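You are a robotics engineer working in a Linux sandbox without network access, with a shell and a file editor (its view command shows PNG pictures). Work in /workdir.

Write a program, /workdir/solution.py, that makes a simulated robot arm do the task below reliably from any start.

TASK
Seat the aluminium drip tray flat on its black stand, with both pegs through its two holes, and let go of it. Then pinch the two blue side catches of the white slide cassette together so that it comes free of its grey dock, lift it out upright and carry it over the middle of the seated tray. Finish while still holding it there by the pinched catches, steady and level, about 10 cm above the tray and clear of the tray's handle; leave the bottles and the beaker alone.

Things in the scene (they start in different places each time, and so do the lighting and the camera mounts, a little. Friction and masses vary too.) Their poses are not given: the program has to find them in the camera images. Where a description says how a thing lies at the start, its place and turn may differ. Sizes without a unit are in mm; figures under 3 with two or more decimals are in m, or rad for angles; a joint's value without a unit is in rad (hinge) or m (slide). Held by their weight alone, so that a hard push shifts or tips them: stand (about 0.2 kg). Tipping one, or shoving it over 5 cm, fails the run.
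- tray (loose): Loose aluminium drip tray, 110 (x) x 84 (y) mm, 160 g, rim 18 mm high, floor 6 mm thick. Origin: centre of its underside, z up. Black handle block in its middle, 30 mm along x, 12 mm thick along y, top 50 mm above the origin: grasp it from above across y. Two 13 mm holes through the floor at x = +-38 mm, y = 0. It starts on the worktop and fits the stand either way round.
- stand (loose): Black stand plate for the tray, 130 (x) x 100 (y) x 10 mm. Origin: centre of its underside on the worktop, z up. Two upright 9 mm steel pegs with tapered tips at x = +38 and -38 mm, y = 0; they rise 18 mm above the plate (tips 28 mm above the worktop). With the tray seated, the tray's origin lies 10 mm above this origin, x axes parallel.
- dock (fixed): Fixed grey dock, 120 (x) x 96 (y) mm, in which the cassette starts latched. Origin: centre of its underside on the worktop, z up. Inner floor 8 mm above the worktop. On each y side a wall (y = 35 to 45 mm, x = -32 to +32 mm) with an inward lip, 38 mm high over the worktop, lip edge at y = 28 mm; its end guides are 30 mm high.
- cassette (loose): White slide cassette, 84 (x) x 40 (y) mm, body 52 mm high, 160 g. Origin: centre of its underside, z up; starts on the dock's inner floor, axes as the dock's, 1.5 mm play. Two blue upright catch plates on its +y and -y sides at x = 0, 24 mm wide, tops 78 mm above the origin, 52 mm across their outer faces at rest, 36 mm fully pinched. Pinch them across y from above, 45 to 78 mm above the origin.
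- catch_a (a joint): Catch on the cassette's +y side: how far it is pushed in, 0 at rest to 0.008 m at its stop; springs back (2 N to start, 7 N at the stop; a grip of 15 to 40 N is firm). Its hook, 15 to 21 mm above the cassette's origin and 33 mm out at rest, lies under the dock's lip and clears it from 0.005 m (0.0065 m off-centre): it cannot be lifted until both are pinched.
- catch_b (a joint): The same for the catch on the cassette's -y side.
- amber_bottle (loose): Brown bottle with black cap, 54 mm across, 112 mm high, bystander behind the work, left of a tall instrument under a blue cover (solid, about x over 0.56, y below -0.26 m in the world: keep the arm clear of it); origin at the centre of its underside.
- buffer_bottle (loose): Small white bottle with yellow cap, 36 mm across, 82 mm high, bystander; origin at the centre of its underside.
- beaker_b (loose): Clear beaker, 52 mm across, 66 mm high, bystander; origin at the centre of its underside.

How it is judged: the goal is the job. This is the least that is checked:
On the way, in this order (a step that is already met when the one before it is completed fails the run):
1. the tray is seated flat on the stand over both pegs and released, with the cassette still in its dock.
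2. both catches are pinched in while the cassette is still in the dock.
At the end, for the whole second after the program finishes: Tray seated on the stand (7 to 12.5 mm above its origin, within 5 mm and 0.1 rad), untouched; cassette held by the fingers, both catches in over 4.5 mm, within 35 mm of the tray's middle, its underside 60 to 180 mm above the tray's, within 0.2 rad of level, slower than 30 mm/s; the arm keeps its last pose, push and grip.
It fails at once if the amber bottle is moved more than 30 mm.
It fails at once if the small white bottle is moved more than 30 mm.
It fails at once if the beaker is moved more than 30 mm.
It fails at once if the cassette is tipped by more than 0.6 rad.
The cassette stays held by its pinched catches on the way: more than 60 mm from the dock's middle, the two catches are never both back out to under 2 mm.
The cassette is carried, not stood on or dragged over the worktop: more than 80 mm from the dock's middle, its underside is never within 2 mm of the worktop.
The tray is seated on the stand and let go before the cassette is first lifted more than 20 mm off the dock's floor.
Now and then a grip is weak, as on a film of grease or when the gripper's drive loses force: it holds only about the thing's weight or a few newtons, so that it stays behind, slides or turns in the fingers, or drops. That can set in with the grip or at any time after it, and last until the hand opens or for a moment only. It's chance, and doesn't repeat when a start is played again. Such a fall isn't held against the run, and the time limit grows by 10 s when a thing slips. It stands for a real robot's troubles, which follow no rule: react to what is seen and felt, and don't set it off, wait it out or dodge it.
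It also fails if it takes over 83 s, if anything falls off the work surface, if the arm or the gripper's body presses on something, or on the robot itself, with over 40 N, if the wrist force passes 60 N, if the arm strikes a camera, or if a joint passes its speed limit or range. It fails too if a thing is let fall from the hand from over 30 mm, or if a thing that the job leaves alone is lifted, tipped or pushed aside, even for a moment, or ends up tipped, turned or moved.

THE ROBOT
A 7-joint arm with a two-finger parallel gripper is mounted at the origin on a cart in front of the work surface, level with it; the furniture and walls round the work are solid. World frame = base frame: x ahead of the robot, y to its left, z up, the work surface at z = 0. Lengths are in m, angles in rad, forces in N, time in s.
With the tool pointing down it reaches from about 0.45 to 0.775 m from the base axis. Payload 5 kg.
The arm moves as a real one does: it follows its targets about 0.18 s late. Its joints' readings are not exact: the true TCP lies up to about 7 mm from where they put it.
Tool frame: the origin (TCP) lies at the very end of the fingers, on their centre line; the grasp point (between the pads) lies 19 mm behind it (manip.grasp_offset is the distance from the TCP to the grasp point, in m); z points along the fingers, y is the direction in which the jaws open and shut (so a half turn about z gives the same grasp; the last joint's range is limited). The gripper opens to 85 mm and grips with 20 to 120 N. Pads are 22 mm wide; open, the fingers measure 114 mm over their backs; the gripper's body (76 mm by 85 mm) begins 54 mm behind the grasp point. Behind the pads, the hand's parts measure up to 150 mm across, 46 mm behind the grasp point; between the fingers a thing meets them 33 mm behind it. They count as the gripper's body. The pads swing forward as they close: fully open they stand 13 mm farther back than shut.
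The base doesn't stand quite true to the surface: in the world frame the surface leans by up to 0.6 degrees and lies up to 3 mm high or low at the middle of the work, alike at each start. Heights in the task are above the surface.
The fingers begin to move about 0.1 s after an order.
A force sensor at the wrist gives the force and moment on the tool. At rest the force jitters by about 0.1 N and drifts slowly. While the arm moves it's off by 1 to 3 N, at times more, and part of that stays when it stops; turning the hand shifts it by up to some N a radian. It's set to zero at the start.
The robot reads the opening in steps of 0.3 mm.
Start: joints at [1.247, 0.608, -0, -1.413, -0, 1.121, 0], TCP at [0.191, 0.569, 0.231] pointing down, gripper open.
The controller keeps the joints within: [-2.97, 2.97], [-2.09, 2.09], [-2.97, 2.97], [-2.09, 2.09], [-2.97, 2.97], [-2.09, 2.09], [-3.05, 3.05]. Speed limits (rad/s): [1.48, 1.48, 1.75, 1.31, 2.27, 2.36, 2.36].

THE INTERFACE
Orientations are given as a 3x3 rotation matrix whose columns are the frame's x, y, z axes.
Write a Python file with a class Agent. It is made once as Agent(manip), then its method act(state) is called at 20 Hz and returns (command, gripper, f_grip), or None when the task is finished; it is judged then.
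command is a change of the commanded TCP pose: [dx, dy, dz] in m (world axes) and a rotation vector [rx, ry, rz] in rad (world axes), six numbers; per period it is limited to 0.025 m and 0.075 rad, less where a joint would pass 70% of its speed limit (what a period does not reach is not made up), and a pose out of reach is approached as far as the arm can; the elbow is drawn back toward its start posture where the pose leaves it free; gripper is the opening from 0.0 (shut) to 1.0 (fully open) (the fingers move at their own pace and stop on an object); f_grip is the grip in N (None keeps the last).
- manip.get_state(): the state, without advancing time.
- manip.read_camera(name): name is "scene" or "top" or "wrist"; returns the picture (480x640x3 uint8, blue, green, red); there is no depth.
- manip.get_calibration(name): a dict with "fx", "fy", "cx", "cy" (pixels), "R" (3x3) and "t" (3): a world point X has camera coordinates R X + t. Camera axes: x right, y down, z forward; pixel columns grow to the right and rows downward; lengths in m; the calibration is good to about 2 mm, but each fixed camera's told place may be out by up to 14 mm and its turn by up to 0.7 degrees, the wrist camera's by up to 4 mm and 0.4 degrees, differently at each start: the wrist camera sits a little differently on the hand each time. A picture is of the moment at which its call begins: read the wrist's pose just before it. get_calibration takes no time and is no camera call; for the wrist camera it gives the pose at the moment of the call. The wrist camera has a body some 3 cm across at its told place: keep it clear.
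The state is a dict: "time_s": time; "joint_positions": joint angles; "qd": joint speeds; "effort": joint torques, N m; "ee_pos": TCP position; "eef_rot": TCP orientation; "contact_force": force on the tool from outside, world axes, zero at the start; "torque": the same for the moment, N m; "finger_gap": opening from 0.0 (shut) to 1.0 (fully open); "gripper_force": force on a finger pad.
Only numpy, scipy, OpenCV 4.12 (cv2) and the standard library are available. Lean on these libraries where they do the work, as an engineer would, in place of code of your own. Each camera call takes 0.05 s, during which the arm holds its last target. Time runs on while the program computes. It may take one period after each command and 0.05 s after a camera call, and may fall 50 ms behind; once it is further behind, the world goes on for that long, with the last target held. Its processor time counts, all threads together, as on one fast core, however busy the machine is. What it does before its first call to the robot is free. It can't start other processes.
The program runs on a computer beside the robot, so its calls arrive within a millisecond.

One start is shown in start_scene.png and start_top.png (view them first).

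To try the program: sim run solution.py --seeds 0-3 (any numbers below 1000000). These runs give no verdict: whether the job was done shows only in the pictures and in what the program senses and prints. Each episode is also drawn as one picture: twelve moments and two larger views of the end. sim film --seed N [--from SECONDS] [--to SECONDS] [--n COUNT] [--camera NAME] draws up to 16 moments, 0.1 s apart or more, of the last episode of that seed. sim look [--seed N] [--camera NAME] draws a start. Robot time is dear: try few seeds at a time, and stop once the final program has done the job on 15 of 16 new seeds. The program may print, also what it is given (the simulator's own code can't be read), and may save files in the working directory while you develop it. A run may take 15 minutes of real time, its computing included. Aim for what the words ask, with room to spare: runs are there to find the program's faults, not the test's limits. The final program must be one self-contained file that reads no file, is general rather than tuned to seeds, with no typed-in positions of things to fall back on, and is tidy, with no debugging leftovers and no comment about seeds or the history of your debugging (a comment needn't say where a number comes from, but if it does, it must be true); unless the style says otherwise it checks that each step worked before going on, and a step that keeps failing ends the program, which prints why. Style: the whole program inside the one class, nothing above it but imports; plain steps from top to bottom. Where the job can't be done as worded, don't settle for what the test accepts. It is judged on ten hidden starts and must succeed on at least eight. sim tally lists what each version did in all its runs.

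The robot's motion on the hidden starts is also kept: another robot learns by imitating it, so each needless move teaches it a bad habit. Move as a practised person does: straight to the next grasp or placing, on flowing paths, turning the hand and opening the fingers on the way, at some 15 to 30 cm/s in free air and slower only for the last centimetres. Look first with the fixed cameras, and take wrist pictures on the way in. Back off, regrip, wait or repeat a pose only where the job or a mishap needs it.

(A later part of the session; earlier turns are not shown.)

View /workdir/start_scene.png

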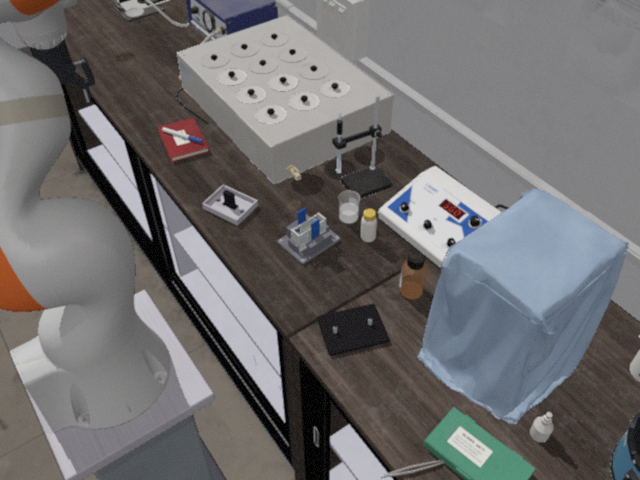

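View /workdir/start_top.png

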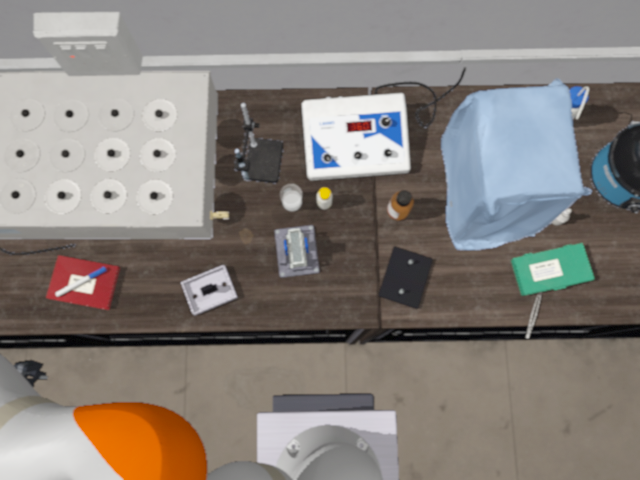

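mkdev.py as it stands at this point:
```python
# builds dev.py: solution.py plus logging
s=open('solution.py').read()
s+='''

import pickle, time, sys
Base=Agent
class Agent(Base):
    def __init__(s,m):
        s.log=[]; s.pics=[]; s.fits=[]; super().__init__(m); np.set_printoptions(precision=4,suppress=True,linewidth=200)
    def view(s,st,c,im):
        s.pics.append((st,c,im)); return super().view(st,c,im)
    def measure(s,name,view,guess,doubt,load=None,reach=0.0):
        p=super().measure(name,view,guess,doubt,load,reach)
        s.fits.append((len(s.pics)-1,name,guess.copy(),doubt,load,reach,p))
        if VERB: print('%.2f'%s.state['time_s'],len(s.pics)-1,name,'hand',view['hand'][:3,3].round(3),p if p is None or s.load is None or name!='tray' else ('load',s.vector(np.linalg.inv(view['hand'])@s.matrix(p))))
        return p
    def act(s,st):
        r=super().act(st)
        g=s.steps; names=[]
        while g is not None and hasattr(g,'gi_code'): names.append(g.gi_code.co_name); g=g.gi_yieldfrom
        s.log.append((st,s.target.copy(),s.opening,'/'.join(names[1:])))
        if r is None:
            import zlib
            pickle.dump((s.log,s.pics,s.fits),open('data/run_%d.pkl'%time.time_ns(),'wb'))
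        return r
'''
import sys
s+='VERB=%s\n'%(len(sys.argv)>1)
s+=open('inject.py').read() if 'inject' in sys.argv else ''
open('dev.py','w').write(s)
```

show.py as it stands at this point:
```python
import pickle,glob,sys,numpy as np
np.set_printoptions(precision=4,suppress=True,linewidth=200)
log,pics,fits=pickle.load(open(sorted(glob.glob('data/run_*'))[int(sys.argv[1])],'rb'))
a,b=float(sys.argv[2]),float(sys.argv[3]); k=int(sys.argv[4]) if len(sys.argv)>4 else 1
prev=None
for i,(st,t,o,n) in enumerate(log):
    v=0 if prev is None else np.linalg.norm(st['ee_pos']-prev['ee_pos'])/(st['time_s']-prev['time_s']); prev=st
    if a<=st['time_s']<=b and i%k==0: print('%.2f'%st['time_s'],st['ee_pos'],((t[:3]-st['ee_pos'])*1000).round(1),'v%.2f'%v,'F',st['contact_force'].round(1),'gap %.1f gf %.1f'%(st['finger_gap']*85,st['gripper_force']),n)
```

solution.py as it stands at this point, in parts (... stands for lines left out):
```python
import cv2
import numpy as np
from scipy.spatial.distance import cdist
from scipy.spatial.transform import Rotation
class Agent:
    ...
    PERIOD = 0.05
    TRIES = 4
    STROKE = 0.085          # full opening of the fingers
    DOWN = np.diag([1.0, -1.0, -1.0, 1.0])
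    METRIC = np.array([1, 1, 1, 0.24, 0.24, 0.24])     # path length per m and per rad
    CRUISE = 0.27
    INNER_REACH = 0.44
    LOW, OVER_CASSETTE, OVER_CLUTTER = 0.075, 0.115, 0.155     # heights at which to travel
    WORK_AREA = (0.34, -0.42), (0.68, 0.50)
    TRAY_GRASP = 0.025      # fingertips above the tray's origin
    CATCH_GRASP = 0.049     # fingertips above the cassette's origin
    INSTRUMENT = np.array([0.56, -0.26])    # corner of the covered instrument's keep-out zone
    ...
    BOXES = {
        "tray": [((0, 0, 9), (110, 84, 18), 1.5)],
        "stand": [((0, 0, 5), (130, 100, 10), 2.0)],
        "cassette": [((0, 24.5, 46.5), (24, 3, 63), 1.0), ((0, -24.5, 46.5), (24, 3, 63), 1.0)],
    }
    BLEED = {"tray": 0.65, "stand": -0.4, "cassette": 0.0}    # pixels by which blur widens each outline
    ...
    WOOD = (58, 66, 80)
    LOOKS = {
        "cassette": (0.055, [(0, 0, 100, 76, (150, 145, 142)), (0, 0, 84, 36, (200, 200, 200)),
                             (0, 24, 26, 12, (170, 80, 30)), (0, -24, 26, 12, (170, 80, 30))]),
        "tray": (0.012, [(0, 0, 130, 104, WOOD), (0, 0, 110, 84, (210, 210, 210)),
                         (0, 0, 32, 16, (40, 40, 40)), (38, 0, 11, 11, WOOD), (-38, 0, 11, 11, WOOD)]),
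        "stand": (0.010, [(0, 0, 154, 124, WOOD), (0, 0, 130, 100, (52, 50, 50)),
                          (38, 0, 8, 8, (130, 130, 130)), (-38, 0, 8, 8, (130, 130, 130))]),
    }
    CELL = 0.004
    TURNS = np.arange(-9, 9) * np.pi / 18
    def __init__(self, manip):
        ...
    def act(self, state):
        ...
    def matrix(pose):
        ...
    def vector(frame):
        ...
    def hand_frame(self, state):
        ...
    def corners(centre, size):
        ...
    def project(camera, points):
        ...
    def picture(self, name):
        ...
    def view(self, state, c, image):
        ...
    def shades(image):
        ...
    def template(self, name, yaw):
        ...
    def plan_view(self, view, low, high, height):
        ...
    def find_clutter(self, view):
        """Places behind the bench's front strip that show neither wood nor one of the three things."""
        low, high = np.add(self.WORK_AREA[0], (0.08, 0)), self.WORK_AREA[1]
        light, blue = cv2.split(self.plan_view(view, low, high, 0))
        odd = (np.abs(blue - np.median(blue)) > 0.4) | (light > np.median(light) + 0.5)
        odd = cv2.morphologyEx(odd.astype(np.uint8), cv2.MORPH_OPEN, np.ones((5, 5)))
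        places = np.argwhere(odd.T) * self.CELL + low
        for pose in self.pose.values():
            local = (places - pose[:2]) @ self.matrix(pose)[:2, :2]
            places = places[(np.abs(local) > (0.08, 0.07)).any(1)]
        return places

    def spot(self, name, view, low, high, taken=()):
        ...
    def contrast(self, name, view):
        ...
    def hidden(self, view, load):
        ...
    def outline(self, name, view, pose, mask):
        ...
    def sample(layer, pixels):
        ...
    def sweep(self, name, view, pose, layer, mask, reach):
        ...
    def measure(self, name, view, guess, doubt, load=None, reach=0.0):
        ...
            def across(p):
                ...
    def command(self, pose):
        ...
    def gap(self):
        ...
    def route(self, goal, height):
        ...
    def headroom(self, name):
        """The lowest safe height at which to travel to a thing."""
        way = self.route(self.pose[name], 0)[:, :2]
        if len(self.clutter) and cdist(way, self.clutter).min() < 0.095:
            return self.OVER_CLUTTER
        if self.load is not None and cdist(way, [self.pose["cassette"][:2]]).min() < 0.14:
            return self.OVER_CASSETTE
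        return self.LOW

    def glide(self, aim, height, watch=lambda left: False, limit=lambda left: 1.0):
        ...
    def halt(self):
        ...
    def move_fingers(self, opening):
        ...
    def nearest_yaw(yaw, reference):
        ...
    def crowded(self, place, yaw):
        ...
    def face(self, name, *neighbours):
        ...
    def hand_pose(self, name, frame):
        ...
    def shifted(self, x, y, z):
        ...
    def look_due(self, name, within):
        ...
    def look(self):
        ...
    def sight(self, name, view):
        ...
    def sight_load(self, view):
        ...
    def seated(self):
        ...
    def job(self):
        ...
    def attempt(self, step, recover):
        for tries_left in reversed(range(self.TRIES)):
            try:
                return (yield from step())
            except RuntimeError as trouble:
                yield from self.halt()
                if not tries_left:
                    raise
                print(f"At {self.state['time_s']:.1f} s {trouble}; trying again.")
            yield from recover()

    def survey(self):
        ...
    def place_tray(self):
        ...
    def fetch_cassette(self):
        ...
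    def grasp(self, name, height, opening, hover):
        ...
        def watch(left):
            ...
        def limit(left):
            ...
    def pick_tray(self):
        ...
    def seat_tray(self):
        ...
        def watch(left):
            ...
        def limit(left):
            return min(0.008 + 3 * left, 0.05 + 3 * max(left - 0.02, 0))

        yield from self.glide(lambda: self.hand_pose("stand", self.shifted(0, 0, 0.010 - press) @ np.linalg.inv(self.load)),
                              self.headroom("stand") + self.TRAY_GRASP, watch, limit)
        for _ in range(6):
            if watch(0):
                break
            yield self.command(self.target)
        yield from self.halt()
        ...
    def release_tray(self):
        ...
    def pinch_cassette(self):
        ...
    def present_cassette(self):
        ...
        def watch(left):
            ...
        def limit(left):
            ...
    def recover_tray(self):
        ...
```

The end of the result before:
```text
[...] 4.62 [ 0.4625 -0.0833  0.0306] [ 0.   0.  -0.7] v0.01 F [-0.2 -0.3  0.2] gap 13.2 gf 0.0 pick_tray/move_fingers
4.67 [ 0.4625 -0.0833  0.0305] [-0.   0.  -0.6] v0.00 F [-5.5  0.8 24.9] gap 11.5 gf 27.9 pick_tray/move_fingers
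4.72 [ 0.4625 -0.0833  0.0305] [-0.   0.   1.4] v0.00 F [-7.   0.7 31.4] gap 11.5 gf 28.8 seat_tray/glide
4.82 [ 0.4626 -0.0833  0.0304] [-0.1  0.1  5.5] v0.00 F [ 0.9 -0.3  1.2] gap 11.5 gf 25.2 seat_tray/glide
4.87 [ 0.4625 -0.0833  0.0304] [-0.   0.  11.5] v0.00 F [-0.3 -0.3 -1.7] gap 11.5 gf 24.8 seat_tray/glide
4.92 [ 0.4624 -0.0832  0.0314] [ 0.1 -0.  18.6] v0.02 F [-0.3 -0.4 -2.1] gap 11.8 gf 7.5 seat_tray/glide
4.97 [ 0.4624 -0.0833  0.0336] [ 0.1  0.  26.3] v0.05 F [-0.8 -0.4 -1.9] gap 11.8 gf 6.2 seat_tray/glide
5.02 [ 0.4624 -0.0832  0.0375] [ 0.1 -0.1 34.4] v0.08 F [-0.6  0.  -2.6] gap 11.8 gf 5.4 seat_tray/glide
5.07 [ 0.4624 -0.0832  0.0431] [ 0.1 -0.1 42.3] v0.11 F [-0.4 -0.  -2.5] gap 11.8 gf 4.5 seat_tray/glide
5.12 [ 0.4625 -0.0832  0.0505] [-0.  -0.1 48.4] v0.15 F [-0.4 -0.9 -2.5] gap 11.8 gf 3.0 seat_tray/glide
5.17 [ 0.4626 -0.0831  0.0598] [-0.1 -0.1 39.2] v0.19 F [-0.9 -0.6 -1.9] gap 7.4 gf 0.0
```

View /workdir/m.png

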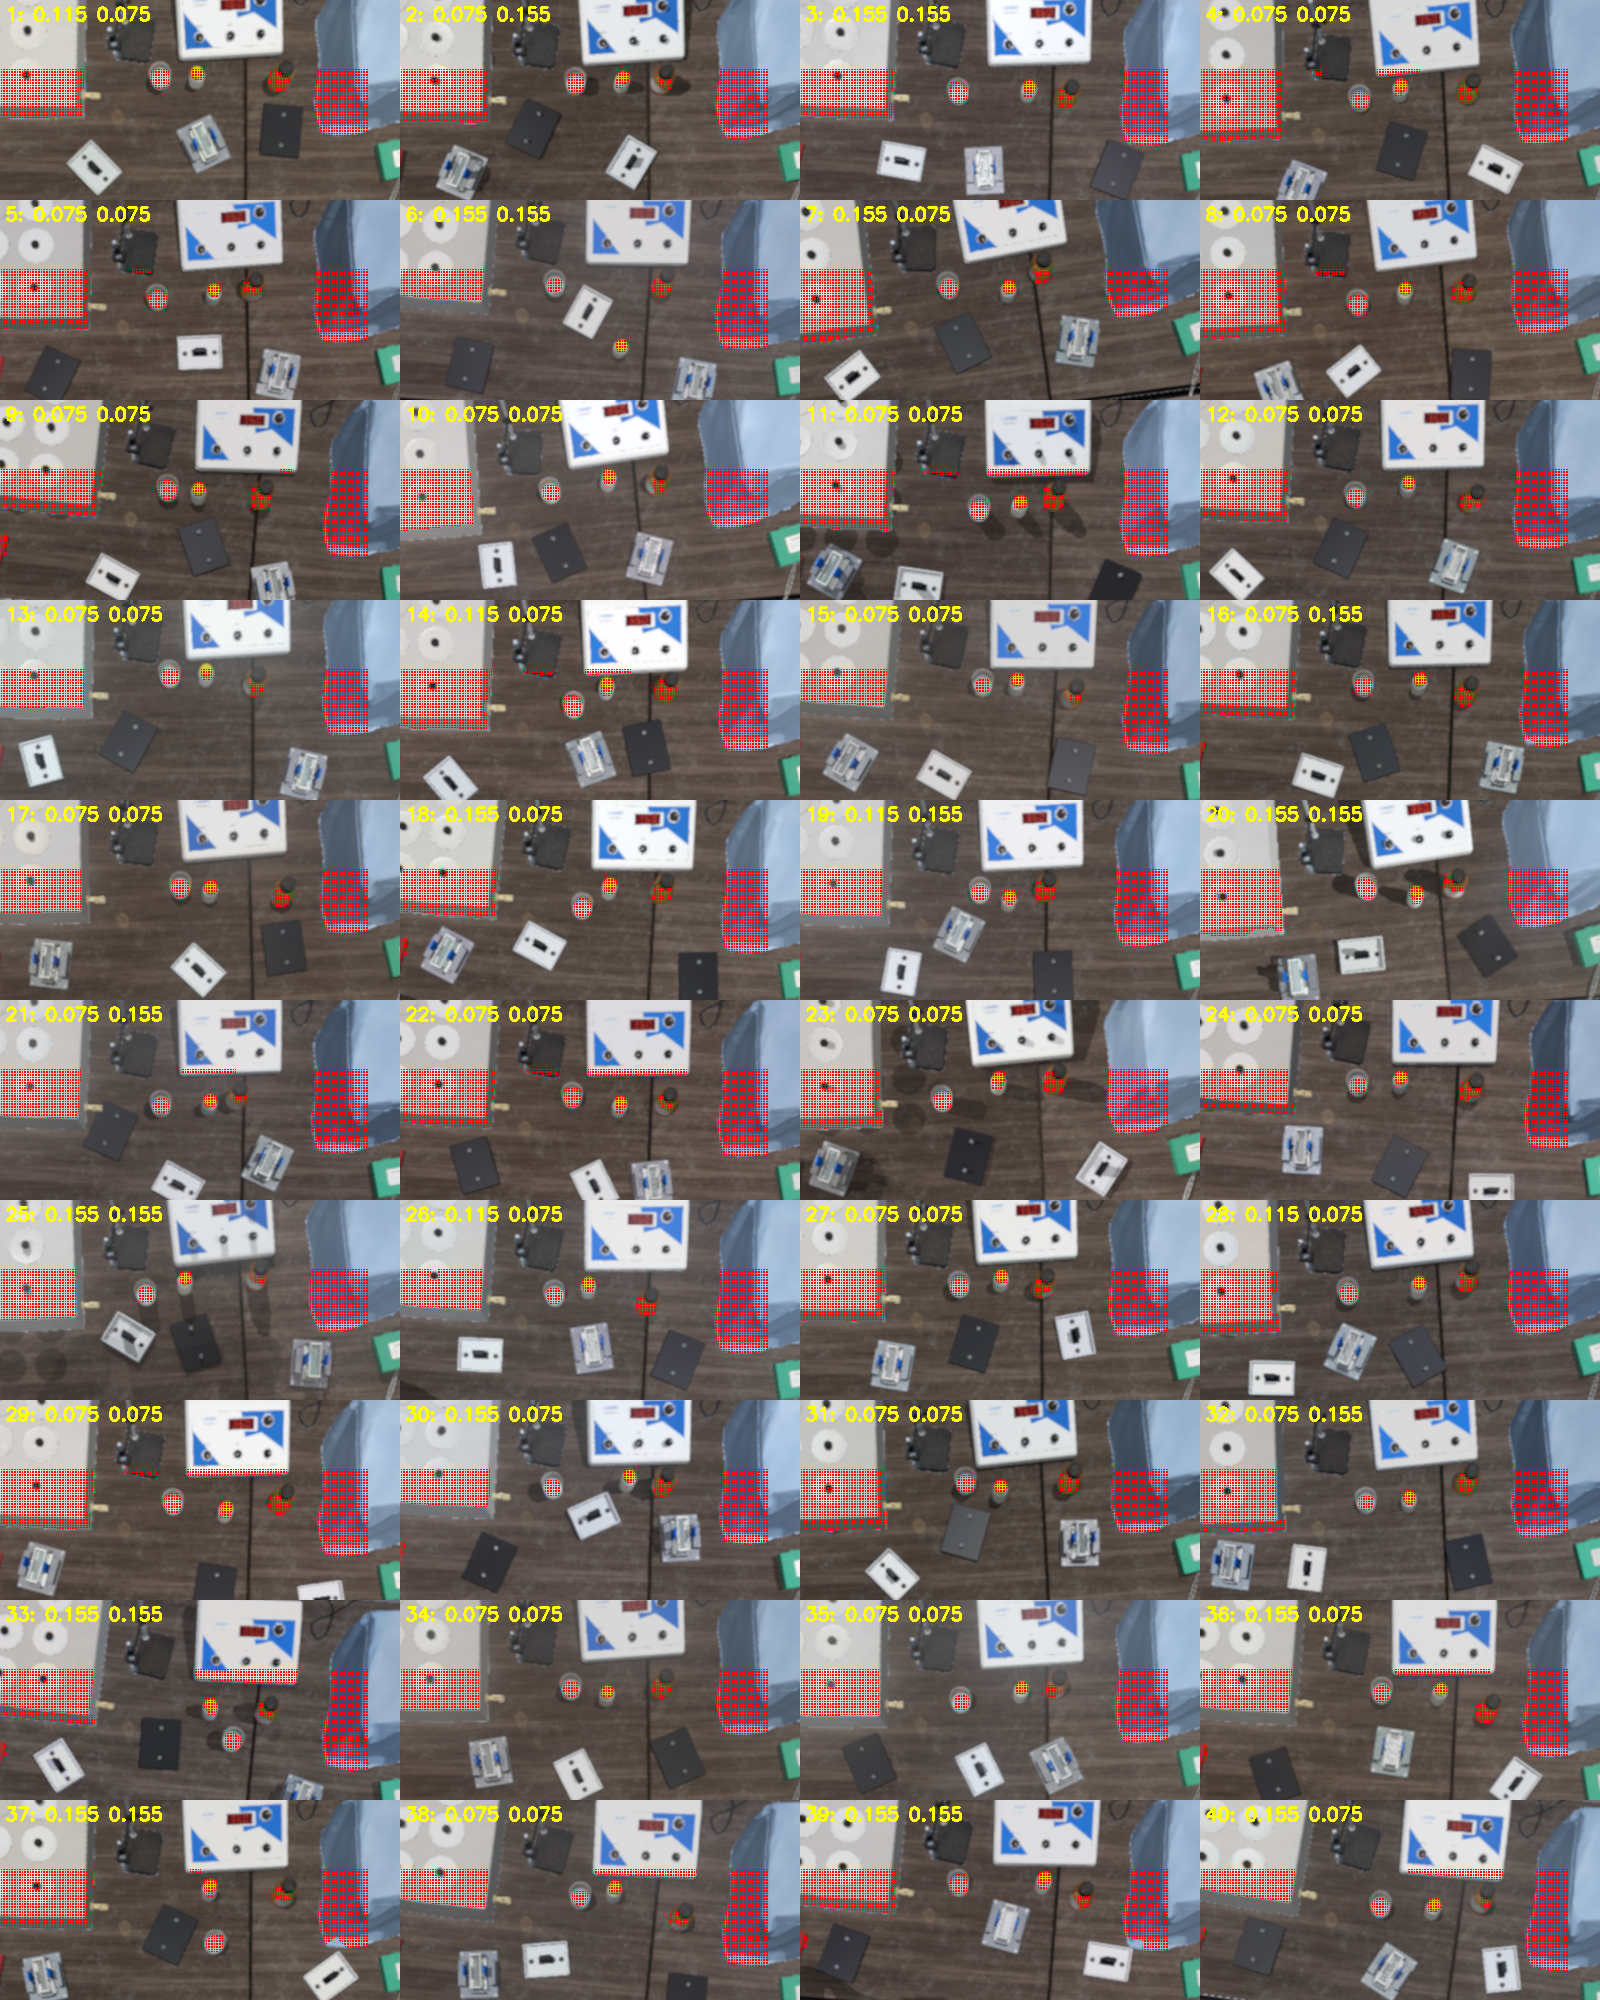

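```bash
cd /workdir; python3 - <<'E'
s=open('solution.py').read()
def rep(a,b):
    global s
    assert s.count(a)==1,a
    s=s.replace(a,b)
rep('> 0.4) | (light > np.median(light) + 0.5)','> 0.3) | (light > np.median(light) + 0.35)')
rep('.min() < 0.095','.min() < 0.1')
rep('return min(0.008 + 3 * left, 0.05 + 3 * max(left - 0.02, 0))','return min(0.003 + 3 * max(left - 0.009, 0), 0.05 + 3 * max(left - 0.025, 0))')
rep('+ 4\n','+ 3\n')
rep('''        yield from self.halt()
        if not (self.sight_load''','''        print('contact', self.vector(np.linalg.inv(self.matrix(self.pose['stand'])) @ self.hand_frame(self.state) @ self.load))
        yield from self.halt()
        yield self.command(self.target + [0, 0, 0.0007, 0, 0, 0])
        if not (self.sight_load''')
open('solution.py','w').write(s)
s=open('mkdev.py').read()
rep('''        if r is None:
            import zlib
            pickle.dump((s.log,s.pics,s.fits),open('data/run_%d.pkl'%time.time_ns(),'wb'))
''','''        pickle.dump((s.log[s.n[0]:],s.pics[s.n[1]:],s.fits[s.n[2]:]),s.f); s.f.flush(); s.n=len(s.log),len(s.pics),len(s.fits)
''')
rep("s.log=[];","s.n=0,0,0; s.f=open('data/run_%d.pkl'%time.time_ns(),'wb'); s.log=[];")
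open('mkdev.py','w').write(s)
s=open('show.py').read()
rep("log,pics,fits=pickle.load(open(sorted(glob.glob('data/run_*'))[int(sys.argv[1])],'rb'))","from ld import load\nlog,pics,fits=load(int(sys.argv[1]))")
open('show.py','w').write(s)
E
cat > ld.py <<'E'
import pickle,glob
def load(i):
    f=open(sorted(glob.glob('/workdir/data/run_*'))[i],'rb'); o=[],[],[]
    while True:
        try: r=pickle.load(f)
        except EOFError: return o
        for a,b in zip(o,r): a.extend(b)
E
python3 mkdev.py v; sim run dev.py --seeds 2; python3 show.py -1 4.4 30
```

```text
seed 2: ran (13.93 s, 0.18 s of it while the program computed)
  peaks (forces smoothed over 0.04 s; joint_speed as a share of its limit): {'wrist_N': 32.41, 'joint_speed': 0.4}
  printed:
    seat [ 0.0478 -0.2588  0.     -0.      0.      0.    ]
    3.13 1 tray hand [0.439 0.031 0.168] [ 0.4608 -0.0829  0.0051 -0.5584 -0.     -0.0001]
    3.53 2 tray hand [ 0.448 -0.045  0.159] [ 0.4623 -0.0833  0.0052 -0.5584 -0.     -0.0002]
    3.93 3 tray hand [ 0.462 -0.082  0.096] [ 0.4627 -0.083   0.0035 -0.5564  0.0001 -0.0002]
    4.93 4 tray hand [ 0.463 -0.083  0.03 ] ('load', array([ 0.0002, -0.0007, -0.0259, -0.002 , -0.0014, -0.    ]))
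    5.88 5 tray hand [0.503 0.016 0.099] ('load', array([ 0.0002, -0.0006, -0.026 , -0.0017, -0.0057,  0.    ]))
    5.88 5 stand hand [0.503 0.016 0.099] [ 0.5532  0.1699  0.0002 -0.451  -0.     -0.    ]
    6.28 6 tray hand [0.533 0.108 0.099] ('load', array([ 0.0002, -0.0006, -0.0262, -0.0036, -0.0041,  0.0001]))
    6.28 6 stand hand [0.533 0.108 0.099] [ 0.5511  0.1689 -0.0004 -0.451  -0.0001 -0.    ]
    6.63 7 tray hand [0.549 0.162 0.08 ] ('load', array([ 0.0002, -0.0006, -0.026 , -0.0026, -0.0032,  0.    ]))
    6.63 7 stand hand [0.549 0.162 0.08 ] [ 0.5501  0.1677  0.0002 -0.4529 -0.0001 -0.    ]
    contact [-0.     -0.      0.0119  0.      0.0001 -0.    ]
    9.28 8 tray hand [0.55  0.168 0.038] ('load', array([ 0.0003, -0.0006, -0.0257, -0.0022, -0.0022,  0.    ]))
    seat [ 0.     -0.      0.0122  0.0004  0.0011 -0.0001]
    9.63 9 tray hand [0.55  0.168 0.039] [ 0.5501  0.1677  0.0125 -0.4521  0.001  -0.0001]
    seat [ 0.     -0.      0.0123  0.0008  0.0011 -0.0001]
    10.68 10 cassette hand [0.507 0.248 0.154] None
    11.03 11 cassette hand [0.473 0.309 0.152] [ 0.4355  0.3498  0.0081 -0.4178 -0.     -0.    ]
    11.43 12 cassette hand [0.443 0.346 0.122] [ 0.4351  0.3495  0.0059 -0.4191  0.0003 -0.    ]
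    At 12.6 s the catches are not pinched; trying again.
    Stopped: no recovery.
seed 2 drawn, picture: /workdir/pics/film_7_2.png
1 run
4.43 [ 0.4627 -0.083   0.0371] [ 0.   0.1 -8.5] v0.07 F [-0.5 -0.2 -0.4] gap 34.1 gf 0.0 attempt/place_tray/pick_tray/grasp
4.48 [ 0.4627 -0.083   0.0343] [ 0.   0.1 -5.8] v0.06 F [-0.7  0.2  0. ] gap 34.1 gf 0.0 attempt/place_tray/pick_tray/grasp
4.53 [ 0.4626 -0.083   0.0322] [ 0.1  0.  -2.6] v0.04 F [-0.8 -0.  -0.3] gap 34.1 gf 0.0 attempt/place_tray/pick_tray/grasp
4.58 [ 0.4626 -0.083   0.0307] [ 0.1  0.  -1.2] v0.03 F [-0.4 -0.1 -0.3] gap 34.1 gf 0.0 attempt/place_tray/pick_tray/grasp/move_fingers
4.63 [ 0.4626 -0.083   0.03  ] [ 0.1  0.  -0.4] v0.02 F [-0.3 -0.1 -0.1] gap 34.1 gf 0.0 attempt/place_tray/pick_tray/grasp/move_fingers
4.68 [ 0.4626 -0.083   0.0297] [ 0.1  0.  -0.2] v0.01 F [-0.3 -0.2  0. ] gap 34.1 gf 0.0 attempt/place_tray/pick_tray/grasp/move_fingers
4.73 [ 0.4626 -0.083   0.0296] [ 0.   0.  -0.1] v0.00 F [-0.1 -0.1  0.1] gap 28.0 gf 0.0 attempt/place_tray/pick_tray/grasp/move_fingers
4.78 [ 0.4627 -0.083   0.0296] [ 0.  0. -0.] v0.00 F [-0.2 -0.1 -0. ] gap 20.9 gf 0.0 attempt/place_tray/pick_tray/grasp/move_fingers
4.83 [ 0.4627 -0.083   0.0296] [ 0.  0. -0.] v0.00 F [-0.1 -0.1  0.1] gap 13.2 gf 0.0 attempt/place_tray/pick_tray/grasp/move_fingers
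4.88 [ 0.4627 -0.083   0.0296] [-0.1  0.  -0.1] v0.00 F [-0.3 -0.1  2.7] gap 11.5 gf 26.8 attempt/place_tray/pick_tray/grasp/move_fingers
4.93 [ 0.4627 -0.083   0.0296] [-0.1  0.   1.9] v0.00 F [-0.5 -0.4  4.2] gap 11.5 gf 27.0 attempt/place_tray/seat_tray/glide
5.03 [ 0.4627 -0.083   0.0296] [-0.1  0.   5.9] v0.00 F [-0.5 -0.5  2.1] gap 11.5 gf 26.8 attempt/place_tray/seat_tray/glide
5.08 [ 0.4626 -0.083   0.0299] [ 0.   0.  11.7] v0.01 F [-0.2 -0.2 -2.3] gap 11.5 gf 26.2 attempt/place_tray/seat_tray/glide
5.13 [ 0.4626 -0.083   0.0309] [ 0.1 -0.  18.6] v0.02 F [-0.5 -0.5 -2.6] gap 11.5 gf 26.2 attempt/place_tray/seat_tray/glide
5.18 [ 0.4625 -0.083   0.0332] [ 0.1 -0.  26.3] v0.05 F [-0.3 -0.4 -3.2] gap 11.5 gf 26.2 attempt/place_tray/seat_tray/glide
5.23 [ 0.4625 -0.0829  0.0371] [ 0.4  0.7 34.4] v0.08 F [-0.2  0.  -3.3] gap 11.5 gf 26.2 attempt/place_tray/seat_tray/glide
5.28 [ 0.4626 -0.0829  0.0427] [ 2.8  6.9 40.4] v0.11 F [-0.3 -0.2 -2.9] gap 11.5 gf 26.2 attempt/place_tray/seat_tray/glide
5.33 [ 0.4627 -0.0828  0.0501] [ 6.8 17.1 40.5] v0.15 F [-0.7 -0.7 -3.5] gap 11.5 gf 26.2 attempt/place_tray/seat_tray/glide
5.38 [ 0.4633 -0.0817  0.059 ] [10.9 27.9 36. ] v0.18 F [-1.3 -1.4 -2.6] gap 11.5 gf 26.2 attempt/place_tray/seat_tray/glide
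5.43 [ 0.4647 -0.0786  0.0684] [14.3 37.  29.3] v0.20 F [-1.6 -2.  -0.3] gap 11.5 gf 26.2 attempt/place_tray/seat_tray/glide
5.48 [ 0.4672 -0.0728  0.077 ] [16.7 43.8 22.2] v0.21 F [-1.7 -1.6 -0.2] gap 11.5 gf 26.2 attempt/place_tray/seat_tray/glide
5.53 [ 0.4706 -0.0648  0.084 ] [18.3 48.3 15.9] v0.22 F [-1.9 -1.4  0.4] gap 11.5 gf 26.2 attempt/place_tray/seat_tray/glide
5.58 [ 0.4745 -0.0552  0.0894] [19.3 51.2 10.6] v0.23 F [-2.   0.1  0.7] gap 11.5 gf 26.2 attempt/place_tray/seat_tray/glide
5.63 [ 0.4788 -0.0444  0.0932] [20.  53.   6.8] v0.24 F [-0.8 -0.4 -0.1] gap 11.5 gf 26.2 attempt/place_tray/seat_tray/glide
5.68 [ 0.4833 -0.0329  0.0958] [20.4 54.   4.2] v0.25 F [ 0.5 -0.8 -1. ] gap 11.5 gf 26.2 attempt/place_tray/seat_tray/glide
5.73 [ 0.488  -0.0211  0.0975] [20.6 54.8  2.5] v0.26 F [ 0.3 -1.2 -0.6] gap 11.5 gf 26.2 attempt/place_tray/seat_tray/glide
5.78 [ 0.4928 -0.0089  0.0985] [20.8 55.2  1.5] v0.26 F [-0.4 -0.4 -0.5] gap 11.5 gf 26.2 attempt/place_tray/seat_tray/glide
5.83 [0.4976 0.0034 0.0991] [20.9 55.4  0.9] v0.26 F [-0.   0.4 -1. ] gap 11.5 gf 26.2 attempt/place_tray/seat_tray/glide
5.88 [0.5025 0.0158 0.0995] [19.5 56.7  0.6] v0.27 F [ 0.3 -1.8 -1. ] gap 11.5 gf 26.2 attempt/place_tray/seat_tray/glide
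5.98 [0.5116 0.0392 0.0998] [14.  47.1  0.3] v0.25 F [ 0.7  1.7 -1.4] gap 11.5 gf 26.2 attempt/place_tray/seat_tray/glide
6.03 [0.5149 0.0486 0.0999] [14.3 51.4  0.2] v0.20 F [-1.3 -0.4 -0.2] gap 11.5 gf 26.2 attempt/place_tray/seat_tray/glide
6.08 [0.5182 0.0588 0.0999] [14.6 54.9 -0.3] v0.21 F [-1.5 -1.6 -1. ] gap 11.5 gf 26.2 attempt/place_tray/seat_tray/glide
6.13 [0.5216 0.0702 0.1   ] [15.5 56.5 -1.7] v0.24 F [-0.6 -1.2 -1.4] gap 11.5 gf 26.2 attempt/place_tray/seat_tray/glide
6.18 [0.525  0.0825 0.0999] [16.4 56.5 -3.8] v0.25 F [-0.7  0.2 -1.1] gap 11.5 gf 26.2 attempt/place_tray/seat_tray/glide
6.23 [0.5287 0.0952 0.0996] [16.4 53.7 -6.6] v0.27 F [-0.8 -0.5 -0.9] gap 11.5 gf 26.2 attempt/place_tray/seat_tray/glide
6.28 [0.5326 0.108  0.0989] [ 14.5  48.5 -10. ] v0.27 F [-0.5 -0.3 -0.9] gap 11.5 gf 26.2 attempt/place_tray/seat_tray/glide
6.38 [0.5397 0.1308 0.0961] [  9.2  31.5 -11.9] v0.24 F [ 0.   2.4 -2. ] gap 11.5 gf 26.2 attempt/place_tray/seat_tray/glide
6.43 [0.5422 0.1389 0.0943] [  8.   27.4 -15.3] v0.17 F [ 0.4  0.5 -1. ] gap 11.5 gf 26.2 attempt/place_tray/seat_tray/glide
6.48 [0.5444 0.1461 0.0919] [  6.6  22.4 -18.1] v0.16 F [0.4 1.1 0.1] gap 11.5 gf 26.2 attempt/place_tray/seat_tray/glide
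6.53 [0.5464 0.1526 0.0886] [  4.9  16.9 -19.6] v0.15 F [ 1.4  0.3 -0.7] gap 11.5 gf 26.2 attempt/place_tray/seat_tray/glide
6.58 [0.5479 0.158  0.0846] [  3.4  11.6 -19.8] v0.14 F [ 0.6  0.6 -1.3] gap 11.5 gf 26.2 attempt/place_tray/seat_tray/glide
6.63 [0.5491 0.1621 0.0801] [  1.6   6.8 -18.7] v0.12 F [-0.5  0.4 -1.5] gap 11.5 gf 26.2 attempt/place_tray/seat_tray/glide
6.73 [0.5504 0.1668 0.0717] [  0.1   1.8 -13.2] v0.10 F [ 0.6  0.7 -2.5] gap 11.5 gf 26.2 attempt/place_tray/seat_tray/glide
6.78 [0.5507 0.1678 0.0685] [ -0.3   0.7 -12.5] v0.07 F [ 0.3  0.5 -1.7] gap 11.5 gf 26.2 attempt/place_tray/seat_tray/glide
6.83 [0.5507 0.1683 0.0655] [ -0.4   0.1 -11.7] v0.06 F [ 0.3  0.1 -1.1] gap 11.5 gf 26.2 attempt/place_tray/seat_tray/glide
6.88 [0.5507 0.1684 0.0626] [ -0.4  -0.1 -10.7] v0.06 F [ 0.1 -0.2 -0.8] gap 11.5 gf 26.2 attempt/place_tray/seat_tray/glide
6.93 [0.5505 0.1685 0.0599] [-0.3 -0.1 -9.6] v0.05 F [-0.2 -0.1 -0.9] gap 11.5 gf 26.2 attempt/place_tray/seat_tray/glide
6.98 [0.5504 0.1684 0.0574] [-0.2 -0.1 -8.4] v0.05 F [-0.  -0.4 -1.1] gap 11.5 gf 26.2 attempt/place_tray/seat_tray/glide
7.03 [0.5503 0.1684 0.0552] [-0.1 -0.1 -7.4] v0.04 F [-0.3  0.1 -1.5] gap 11.5 gf 26.2 attempt/place_tray/seat_tray/glide
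7.08 [0.5503 0.1684 0.0532] [-0.  -0.  -6.4] v0.04 F [-0.4 -0.  -1.3] gap 11.5 gf 26.2 attempt/place_tray/seat_tray/glide
7.13 [0.5503 0.1683 0.0514] [-0.  -0.  -5.5] v0.03 F [ 0.1 -0.2 -1.3] gap 11.5 gf 26.2 attempt/place_tray/seat_tray/glide
7.18 [0.5502 0.1683 0.0499] [ 0.   0.  -4.7] v0.03 F [-0.3 -0.2 -1.3] gap 11.5 gf 26.2 attempt/place_tray/seat_tray/glide
7.23 [0.5502 0.1683 0.0487] [ 0.  0. -4.] v0.03 F [-0.4 -0.3 -1.1] gap 11.5 gf 26.2 attempt/place_tray/seat_tray/glide
7.28 [0.5502 0.1683 0.0475] [ 0.   0.  -3.4] v0.02 F [-0.5 -0.4 -1. ] gap 11.5 gf 26.2 attempt/place_tray/seat_tray/glide
7.33 [0.5502 0.1683 0.0466] [ 0.   0.  -2.9] v0.02 F [-0.5 -0.  -1.5] gap 11.5 gf 26.2 attempt/place_tray/seat_tray/glide
7.38 [0.5502 0.1683 0.0458] [ 0.1  0.  -2.5] v0.02 F [-0.4 -0.1 -1.4] gap 11.5 gf 26.2 attempt/place_tray/seat_tray/glide
7.43 [0.5502 0.1683 0.0451] [ 0.1  0.  -2.1] v0.01 F [-0.3 -0.3 -1.2] gap 11.5 gf 26.2 attempt/place_tray/seat_tray/glide
7.48 [0.5502 0.1683 0.0445] [ 0.1  0.  -1.8] v0.01 F [-0.2 -0.1 -1.3] gap 11.5 gf 26.2 attempt/place_tray/seat_tray/glide
7.53 [0.5502 0.1683 0.044 ] [ 0.1  0.  -1.5] v0.01 F [-0.2 -0.3 -1.2] gap 11.5 gf 26.2 attempt/place_tray/seat_tray/glide
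7.58 [0.5502 0.1683 0.0436] [ 0.1  0.  -1.3] v0.01 F [-0.2 -0.2 -1.1] gap 11.5 gf 26.2 attempt/place_tray/seat_tray/glide
7.63 [0.5502 0.1683 0.0432] [ 0.1  0.  -1.1] v0.01 F [-0.2 -0.3 -1.4] gap 11.5 gf 26.2 attempt/place_tray/seat_tray/glide
7.68 [0.5502 0.1683 0.0429] [ 0.1  0.  -0.9] v0.01 F [-0.3 -0.5 -1.3] gap 11.5 gf 26.2 attempt/place_tray/seat_tray/glide
7.73 [0.5502 0.1683 0.0427] [ 0.   0.  -0.8] v0.01 F [-0.3 -0.2 -1.4] gap 11.5 gf 26.2 attempt/place_tray/seat_tray/glide
7.78 [0.5502 0.1683 0.0424] [ 0.   0.  -0.7] v0.00 F [-0.5 -0.2 -1.4] gap 11.5 gf 26.2 attempt/place_tray/seat_tray/glide
7.83 [0.5502 0.1683 0.0422] [ 0.   0.  -0.7] v0.00 F [-0.3 -0.4 -1.3] gap 11.5 gf 26.2 attempt/place_tray/seat_tray/glide
7.88 [0.5502 0.1683 0.0421] [ 0.   0.  -0.7] v0.00 F [-0.4 -0.4 -1.3] gap 11.5 gf 26.2 attempt/place_tray/seat_tray/glide
7.93 [0.5502 0.1683 0.0419] [ 0.   0.  -0.6] v0.00 F [-0.4 -0.3 -1.2] gap 11.5 gf 26.2 attempt/place_tray/seat_tray/glide
7.98 [0.5502 0.1683 0.0417] [ 0.   0.  -0.6] v0.00 F [-0.3 -0.1 -1.2] gap 11.5 gf 26.2 attempt/place_tray/seat_tray/glide
8.03 [0.5502 0.1683 0.0416] [ 0.   0.  -0.6] v0.00 F [-0.3 -0.1 -1.1] gap 11.5 gf 26.2 attempt/place_tray/seat_tray/glide
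8.08 [0.5502 0.1683 0.0414] [ 0.   0.  -0.6] v0.00 F [-0.4 -0.  -1.1] gap 11.5 gf 26.2 attempt/place_tray/seat_tray/glide
8.13 [0.5502 0.1683 0.0413] [ 0.   0.  -0.6] v0.00 F [-0.3 -0.1 -1.1] gap 11.5 gf 26.2 attempt/place_tray/seat_tray/glide
8.18 [0.5502 0.1683 0.0411] [ 0.   0.  -0.6] v0.00 F [-0.2 -0.4 -1.1] gap 11.5 gf 26.2 attempt/place_tray/seat_tray/glide
8.23 [0.5502 0.1683 0.041 ] [ 0.   0.  -0.6] v0.00 F [-0.3 -0.1 -1.1] gap 11.5 gf 26.2 attempt/place_tray/seat_tray/glide
8.28 [0.5502 0.1683 0.0408] [ 0.   0.  -0.6] v0.00 F [-0.3 -0.1 -1.2] gap 11.5 gf 26.2 attempt/place_tray/seat_tray/glide
8.33 [0.5502 0.1683 0.0407] [ 0.   0.  -0.6] v0.00 F [-0.4 -0.2 -1.3] gap 11.5 gf 26.2 attempt/place_tray/seat_tray/glide
8.38 [0.5502 0.1683 0.0405] [ 0.   0.  -0.6] v0.00 F [-0.4 -0.2 -1.2] gap 11.5 gf 26.2 attempt/place_tray/seat_tray/glide
8.43 [0.5502 0.1683 0.0404] [ 0.   0.  -0.6] v0.00 F [-0.3 -0.2 -1.2] gap 11.5 gf 26.2 attempt/place_tray/seat_tray/glide
8.48 [0.5502 0.1683 0.0402] [ 0.   0.  -0.6] v0.00 F [-0.1 -0.3 -1.3] gap 11.5 gf 26.2 attempt/place_tray/seat_tray/glide
8.53 [0.5502 0.1683 0.0401] [ 0.   0.  -0.6] v0.00 F [-0.2 -0.  -1.1] gap 11.5 gf 26.2 attempt/place_tray/seat_tray/glide
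8.58 [0.5502 0.1683 0.0399] [ 0.   0.  -0.6] v0.00 F [-0.2 -0.2 -1.5] gap 11.5 gf 26.2 attempt/place_tray/seat_tray/glide
8.63 [0.5502 0.1683 0.0398] [ 0.   0.  -0.6] v0.00 F [-0.3 -0.3 -1.3] gap 11.5 gf 26.2 attempt/place_tray/seat_tray/glide
8.68 [0.5502 0.1683 0.0396] [ 0.   0.  -0.6] v0.00 F [-0.1 -0.2 -1.3] gap 11.5 gf 26.2 attempt/place_tray/seat_tray/glide
8.73 [0.5502 0.1683 0.0395] [ 0.   0.  -0.6] v0.00 F [-0.1 -0.2 -1.5] gap 11.5 gf 26.2 attempt/place_tray/seat_tray/glide
8.78 [0.5502 0.1683 0.0393] [ 0.   0.  -0.6] v0.00 F [-0.3 -0.2 -1.5] gap 11.5 gf 26.2 attempt/place_tray/seat_tray/glide
8.83 [0.5502 0.1683 0.0392] [ 0.   0.  -0.6] v0.00 F [-0.3 -0.4 -1.2] gap 11.5 gf 26.2 attempt/place_tray/seat_tray/glide
8.88 [0.5502 0.1683 0.039 ] [ 0.   0.  -0.6] v0.00 F [-0.2 -0.3 -1.3] gap 11.5 gf 26.2 attempt/place_tray/seat_tray/glide
8.93 [0.5502 0.1683 0.0389] [ 0.   0.  -0.6] v0.00 F [-0.1 -0.1 -1.4] gap 11.5 gf 26.2 attempt/place_tray/seat_tray/glide
8.98 [0.5502 0.1683 0.0387] [ 0.   0.  -0.6] v0.00 F [-0.2 -0.2 -1.2] gap 11.5 gf 26.2 attempt/place_tray/seat_tray/glide
9.03 [0.5502 0.1683 0.0386] [ 0.   0.  -0.6] v0.00 F [-0.4 -0.1 -1.4] gap 11.5 gf 26.2 attempt/place_tray/seat_tray/glide
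9.08 [0.5502 0.1683 0.0384] [ 0.   0.  -0.6] v0.00 F [-0.2 -0.1 -1.3] gap 11.5 gf 26.2 attempt/place_tray/seat_tray/glide
9.13 [0.5502 0.1683 0.0383] [ 0.   0.  -0.6] v0.00 F [-0.2 -0.3 -1.3] gap 11.5 gf 26.2 attempt/place_tray/seat_tray/glide
9.18 [0.5502 0.1683 0.0381] [0. 0. 0.] v0.00 F [-1.3 -0.5  4.8] gap 11.5 gf 27.1 attempt/place_tray/seat_tray/halt
9.23 [0.5502 0.1683 0.0381] [-0.   0.   0.7] v0.00 F [-2.9 -0.9  9.8] gap 11.5 gf 27.8 attempt/place_tray/seat_tray
9.28 [0.5502 0.1683 0.0381] [-0.   0.   0.7] v0.00 F [-2.5 -0.9  7.6] gap 11.5 gf 27.6 attempt/place_tray/release_tray/move_fingers
9.38 [0.5502 0.1683 0.0383] [0.  0.  0.5] v0.00 F [-0.4 -0.3 -1.1] gap 11.5 gf 26.2 attempt/place_tray/release_tray/move_fingers
9.43 [0.5502 0.1683 0.0385] [0.  0.  0.4] v0.00 F [-0.1  0.1 -1.1] gap 11.5 gf 26.2 attempt/place_tray/release_tray/move_fingers
9.48 [0.5502 0.1683 0.0386] [0.  0.  0.2] v0.00 F [-0.4 -0.1  0.1] gap 17.2 gf 0.0 attempt/place_tray/release_tray/move_fingers
9.53 [0.5502 0.1683 0.0387] [-0.   0.   0.1] v0.00 F [-0.2 -0.3  0.3] gap 24.6 gf 0.0 attempt/place_tray/release_tray/move_fingers
9.58 [0.5502 0.1683 0.0388] [-0.   0.   0.1] v0.00 F [-0.2 -0.3  0.1] gap 28.0 gf 0.0 attempt/place_tray/release_tray/move_fingers
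9.63 [0.5502 0.1683 0.0388] [-0.  0.  2.] v0.00 F [-0.3 -0.2  0.1] gap 28.0 gf 0.0 attempt/fetch_cassette/pinch_cassette/grasp/glide
9.73 [0.5502 0.1683 0.0388] [0. 0. 6.] v0.00 F [-0.4 -0.3 -0.2] gap 28.0 gf 0.0 attempt/fetch_cassette/pinch_cassette/grasp/glide
9.78 [0.5502 0.1683 0.0391] [ 0.   0.  11.7] v0.01 F [-0.4 -0.3 -0.6] gap 28.0 gf 0.0 attempt/fetch_cassette/pinch_cassette/grasp/glide
9.83 [0.5501 0.1683 0.0402] [ 0.1  0.  18.6] v0.02 F [-0.1 -0.3 -1.2] gap 28.0 gf 0.0 attempt/fetch_cassette/pinch_cassette/grasp/glide
9.88 [0.5501 0.1683 0.0425] [ 0.1  0.  26.3] v0.05 F [-0.3 -0.1 -1.6] gap 28.0 gf 0.0 attempt/fetch_cassette/pinch_cassette/grasp/glide
9.93 [0.5501 0.1683 0.0464] [ 0.1  0.  34.5] v0.08 F [-0.4 -0.8 -1.7] gap 28.0 gf 0.0 attempt/fetch_cassette/pinch_cassette/grasp/glide
9.98 [0.5501 0.1683 0.0519] [ 0.1  0.  42.4] v0.11 F [-0.7 -0.1 -1.1] gap 28.0 gf 0.0 attempt/fetch_cassette/pinch_cassette/grasp/glide
10.03 [0.5502 0.1683 0.0594] [ 0.1  0.  48.5] v0.15 F [-0.7  0.6 -1.1] gap 28.0 gf 0.0 attempt/fetch_cassette/pinch_cassette/grasp/glide
10.08 [0.5502 0.1683 0.0686] [-0.7  1.2 52.6] v0.18 F [-0.5 -0.4 -1.1] gap 28.0 gf 0.0 attempt/fetch_cassette/pinch_cassette/grasp/glide
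10.13 [0.5504 0.1684 0.0794] [-3.7  6.3 53.8] v0.22 F [-0.2 -0.9 -0.8] gap 28.0 gf 0.0 attempt/fetch_cassette/pinch_cassette/grasp/glide
10.18 [0.5504 0.1687 0.0912] [-8.6 14.8 50.9] v0.24 F [-0.5 -1.6 -0.8] gap 28.0 gf 0.0 attempt/fetch_cassette/pinch_cassette/grasp/glide
10.23 [0.55   0.1697 0.1035] [-14.   24.3  44.6] v0.25 F [-0.2 -2.5  0.6] gap 28.0 gf 0.0 attempt/fetch_cassette/pinch_cassette/grasp/glide
10.28 [0.5485 0.1726 0.1154] [-18.8  32.7  36.3] v0.25 F [ 1.  -2.7  1.1] gap 33.7 gf 0.0 attempt/fetch_cassette/pinch_cassette/grasp/glide
10.33 [0.5458 0.1776 0.126 ] [-22.5  39.3  27.7] v0.24 F [ 1.2 -2.5  1.3] gap 41.2 gf 0.0 attempt/fetch_cassette/pinch_cassette/grasp/glide
10.38 [0.5419 0.1848 0.1348] [-25.1  43.8  20. ] v0.24 F [-0.  -1.3  2. ] gap 48.6 gf 0.0 attempt/fetch_cassette/pinch_cassette/grasp/glide
10.43 [0.5371 0.1936 0.1415] [-26.7  46.7  13.5] v0.24 F [-0.3 -1.2  2.2] gap 56.0 gf 0.0 attempt/fetch_cassette/pinch_cassette/grasp/glide
10.48 [0.5316 0.2035 0.1463] [-27.7  48.6   8.7] v0.25 F [-0.5 -0.7  1.2] gap 63.1 gf 0.0 attempt/fetch_cassette/pinch_cassette/grasp/glide
10.53 [0.5257 0.2142 0.1497] [-28.4  49.6   5.3] v0.25 F [0.1 0.2 0.4] gap 69.5 gf 0.0 attempt/fetch_cassette/pinch_cassette/grasp/glide
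10.58 [0.5196 0.2252 0.1519] [-28.7  50.3   3.1] v0.26 F [ 0.4 -0.4  0.6] gap 69.8 gf 0.0 attempt/fetch_cassette/pinch_cassette/grasp/glide
10.63 [0.5134 0.2366 0.1532] [-28.9  50.6   1.8] v0.26 F [ 0.  -0.4 -0.8] gap 69.8 gf 0.0 attempt/fetch_cassette/pinch_cassette/grasp/glide
10.68 [0.507  0.2481 0.1539] [-28.   49.1   0.5] v0.26 F [ 0.1  0.2 -0.3] gap 69.8 gf 0.0 attempt/fetch_cassette/pinch_cassette/grasp/glide
10.78 [0.4948 0.2698 0.1546] [-20.6  35.8  -1. ] v0.25 F [-1.4  1.4  0.4] gap 69.8 gf 0.0 attempt/fetch_cassette/pinch_cassette/grasp/glide
10.83 [0.4901 0.278  0.1547] [-19.8  34.7  -2.3] v0.19 F [-0.6 -1.   0.6] gap 69.8 gf 0.0 attempt/fetch_cassette/pinch_cassette/grasp/glide
10.88 [0.4856 0.2861 0.1545] [-18.6  32.6  -3.6] v0.19 F [-0.9 -0.7  1. ] gap 69.8 gf 0.0 attempt/fetch_cassette/pinch_cassette/grasp/glide
10.93 [0.4811 0.2941 0.1541] [-16.8  29.6  -4.7] v0.18 F [-0.6  0.   0.9] gap 69.8 gf 0.0 attempt/fetch_cassette/pinch_cassette/grasp/glide
10.98 [0.4768 0.3017 0.1533] [-14.9  26.1  -5.6] v0.18 F [-0.2  0.9  0.3] gap 69.8 gf 0.0 attempt/fetch_cassette/pinch_cassette/grasp/glide
11.03 [0.473  0.3086 0.1523] [-16.5  24.4  -7.4] v0.16 F [-0.8  0.7  0.4] gap 69.8 gf 0.0 attempt/fetch_cassette/pinch_cassette/grasp/glide
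11.13 [0.4667 0.3196 0.1498] [-16.3  19.6  -9.8] v0.13 F [-0.9  1.  -0. ] gap 69.8 gf 0.0 attempt/fetch_cassette/pinch_cassette/grasp/glide
11.18 [0.4641 0.3236 0.1486] [-19.9  22.  -16.4] v0.10 F [ 0.5 -0.6  0.7] gap 69.8 gf 0.0 attempt/fetch_cassette/pinch_cassette/grasp/glide
11.23 [0.4608 0.3278 0.1467] [-21.5  22.  -25.8] v0.11 F [ 0.5 -1.   1.2] gap 69.8 gf 0.0 attempt/fetch_cassette/pinch_cassette/grasp/glide
11.28 [0.4565 0.3328 0.1433] [-19.3  17.9 -33.4] v0.15 F [-0.7  0.   2.1] gap 69.8 gf 0.0 attempt/fetch_cassette/pinch_cassette/grasp/glide
11.33 [0.4518 0.338  0.1381] [-15.3  12.5 -37.6] v0.18 F [-1.5  0.   1.1] gap 69.8 gf 0.0 attempt/fetch_cassette/pinch_cassette/grasp/glide
11.38 [0.4471 0.3426 0.1307] [-11.    7.9 -38.2] v0.20 F [-1.1 -0.1  0.7] gap 69.8 gf 0.0 attempt/fetch_cassette/pinch_cassette/grasp/glide
11.43 [0.4434 0.3459 0.1222] [ -7.7   4.4 -37.6] v0.20 F [-0.5  1.7  0.7] gap 69.8 gf 0.0 attempt/fetch_cassette/pinch_cassette/grasp/glide
11.53 [0.4388 0.349  0.1058] [ -3.3   1.3 -27.5] v0.17 F [-0.7  0.2 -1.3] gap 69.8 gf 0.0 attempt/fetch_cassette/pinch_cassette/grasp/glide
11.58 [0.4377 0.3496 0.0995] [ -2.2   0.5 -26.4] v0.13 F [-0.1 -0.1 -0.6] gap 69.8 gf 0.0 attempt/fetch_cassette/pinch_cassette/grasp/glide
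11.63 [0.437  0.35   0.0933] [ -1.6   0.1 -24.6] v0.12 F [-0.5  0.4 -0.4] gap 69.8 gf 0.0 attempt/fetch_cassette/pinch_cassette/grasp/glide
11.68 [0.4365 0.3501 0.0872] [ -1.1  -0.  -22.1] v0.12 F [-0.8 -0.2 -0.6] gap 69.8 gf 0.0 attempt/fetch_cassette/pinch_cassette/grasp/glide
11.73 [0.4361 0.3502 0.0815] [ -0.7  -0.  -19.4] v0.11 F [-0.3  0.5 -0.2] gap 69.8 gf 0.0 attempt/fetch_cassette/pinch_cassette/grasp/glide
11.78 [0.4358 0.3502 0.0764] [ -0.4  -0.1 -16.9] v0.10 F [-0.4 -0.1  0.2] gap 69.8 gf 0.0 attempt/fetch_cassette/pinch_cassette/grasp/glide
11.83 [0.4356 0.3502 0.0718] [ -0.3  -0.1 -14.5] v0.09 F [-0.2 -0.7 -0.2] gap 69.8 gf 0.0 attempt/fetch_cassette/pinch_cassette/grasp/glide
11.88 [0.4355 0.3501 0.0679] [ -0.2   0.  -12.4] v0.08 F [-0.2 -0.7 -0.2] gap 69.8 gf 0.0 attempt/fetch_cassette/pinch_cassette/grasp/glide
11.93 [0.4355 0.3501 0.0645] [-0.1  0.  -9.5] v0.07 F [-0.  -0.1  0.2] gap 69.8 gf 0.0 attempt/fetch_cassette/pinch_cassette/grasp/glide
11.98 [0.4354 0.3501 0.0616] [-0.1  0.  -6.6] v0.06 F [-0.5  0.1  0.1] gap 69.8 gf 0.0 attempt/fetch_cassette/pinch_cassette/grasp
12.03 [0.4354 0.3501 0.0592] [-0.   0.  -3.3] v0.05 F [-0.2 -0.2 -0.5] gap 69.8 gf 0.0 attempt/fetch_cassette/pinch_cassette/grasp
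12.08 [0.4353 0.3501 0.0576] [ 0.   0.  -1.6] v0.03 F [-0.2  0.1 -0.6] gap 69.8 gf 0.0 attempt/fetch_cassette/pinch_cassette/grasp/move_fingers
12.13 [0.4353 0.3501 0.0566] [ 0.   0.  -0.7] v0.02 F [-0.1 -0.1 -0.8] gap 69.8 gf 0.0 attempt/fetch_cassette/pinch_cassette/grasp/move_fingers
12.18 [0.4353 0.3501 0.0563] [ 0.   0.  -0.3] v0.01 F [-0.1 -0.  -0.1] gap 69.8 gf 0.0 attempt/fetch_cassette/pinch_cassette/grasp/move_fingers
12.23 [0.4353 0.3501 0.0561] [ 0.   0.  -0.2] v0.00 F [-0.  -0.2 -0. ] gap 64.1 gf 0.0 attempt/fetch_cassette/pinch_cassette/grasp/move_fingers
12.28 [0.4353 0.3501 0.056 ] [ 0.   0.  -0.1] v0.00 F [-0.3 -0.2  0. ] gap 57.0 gf 0.0 attempt/fetch_cassette/pinch_cassette/grasp/move_fingers
12.33 [0.4353 0.3501 0.056 ] [ 0.   0.  -0.1] v0.00 F [-0.4 -0.3  4.9] gap 49.6 gf 2.4 attempt/fetch_cassette/pinch_cassette/grasp/move_fingers
12.38 [0.4354 0.3502 0.0561] [-0.1 -0.1 -0.2] v0.00 F [-0.8 -0.1  9.3] gap 42.2 gf 4.6 attempt/fetch_cassette/pinch_cassette/grasp/move_fingers
12.43 [0.4355 0.3503 0.0562] [-0.2 -0.2 -0.3] v0.00 F [-5.6 -8.  25.4] gap 34.8 gf 12.3 attempt/fetch_cassette/pinch_cassette/grasp/move_fingers
12.48 [0.4356 0.3502 0.0566] [-0.2 -0.1 -0.7] v0.01 F [-6.2 -5.5 33. ] gap 32.7 gf 27.1 attempt/fetch_cassette/pinch_cassette/grasp/move_fingers
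12.53 [0.4355 0.3502 0.0567] [0. 0. 0.] v0.00 F [-5.8 -5.2 31.6] gap 32.7 gf 27.2 attempt/halt
12.63 [0.4355 0.3502 0.0567] [ 0.  0. -0.] v0.00 F [-5.7 -5.3 31.3] gap 32.7 gf 27.1
```

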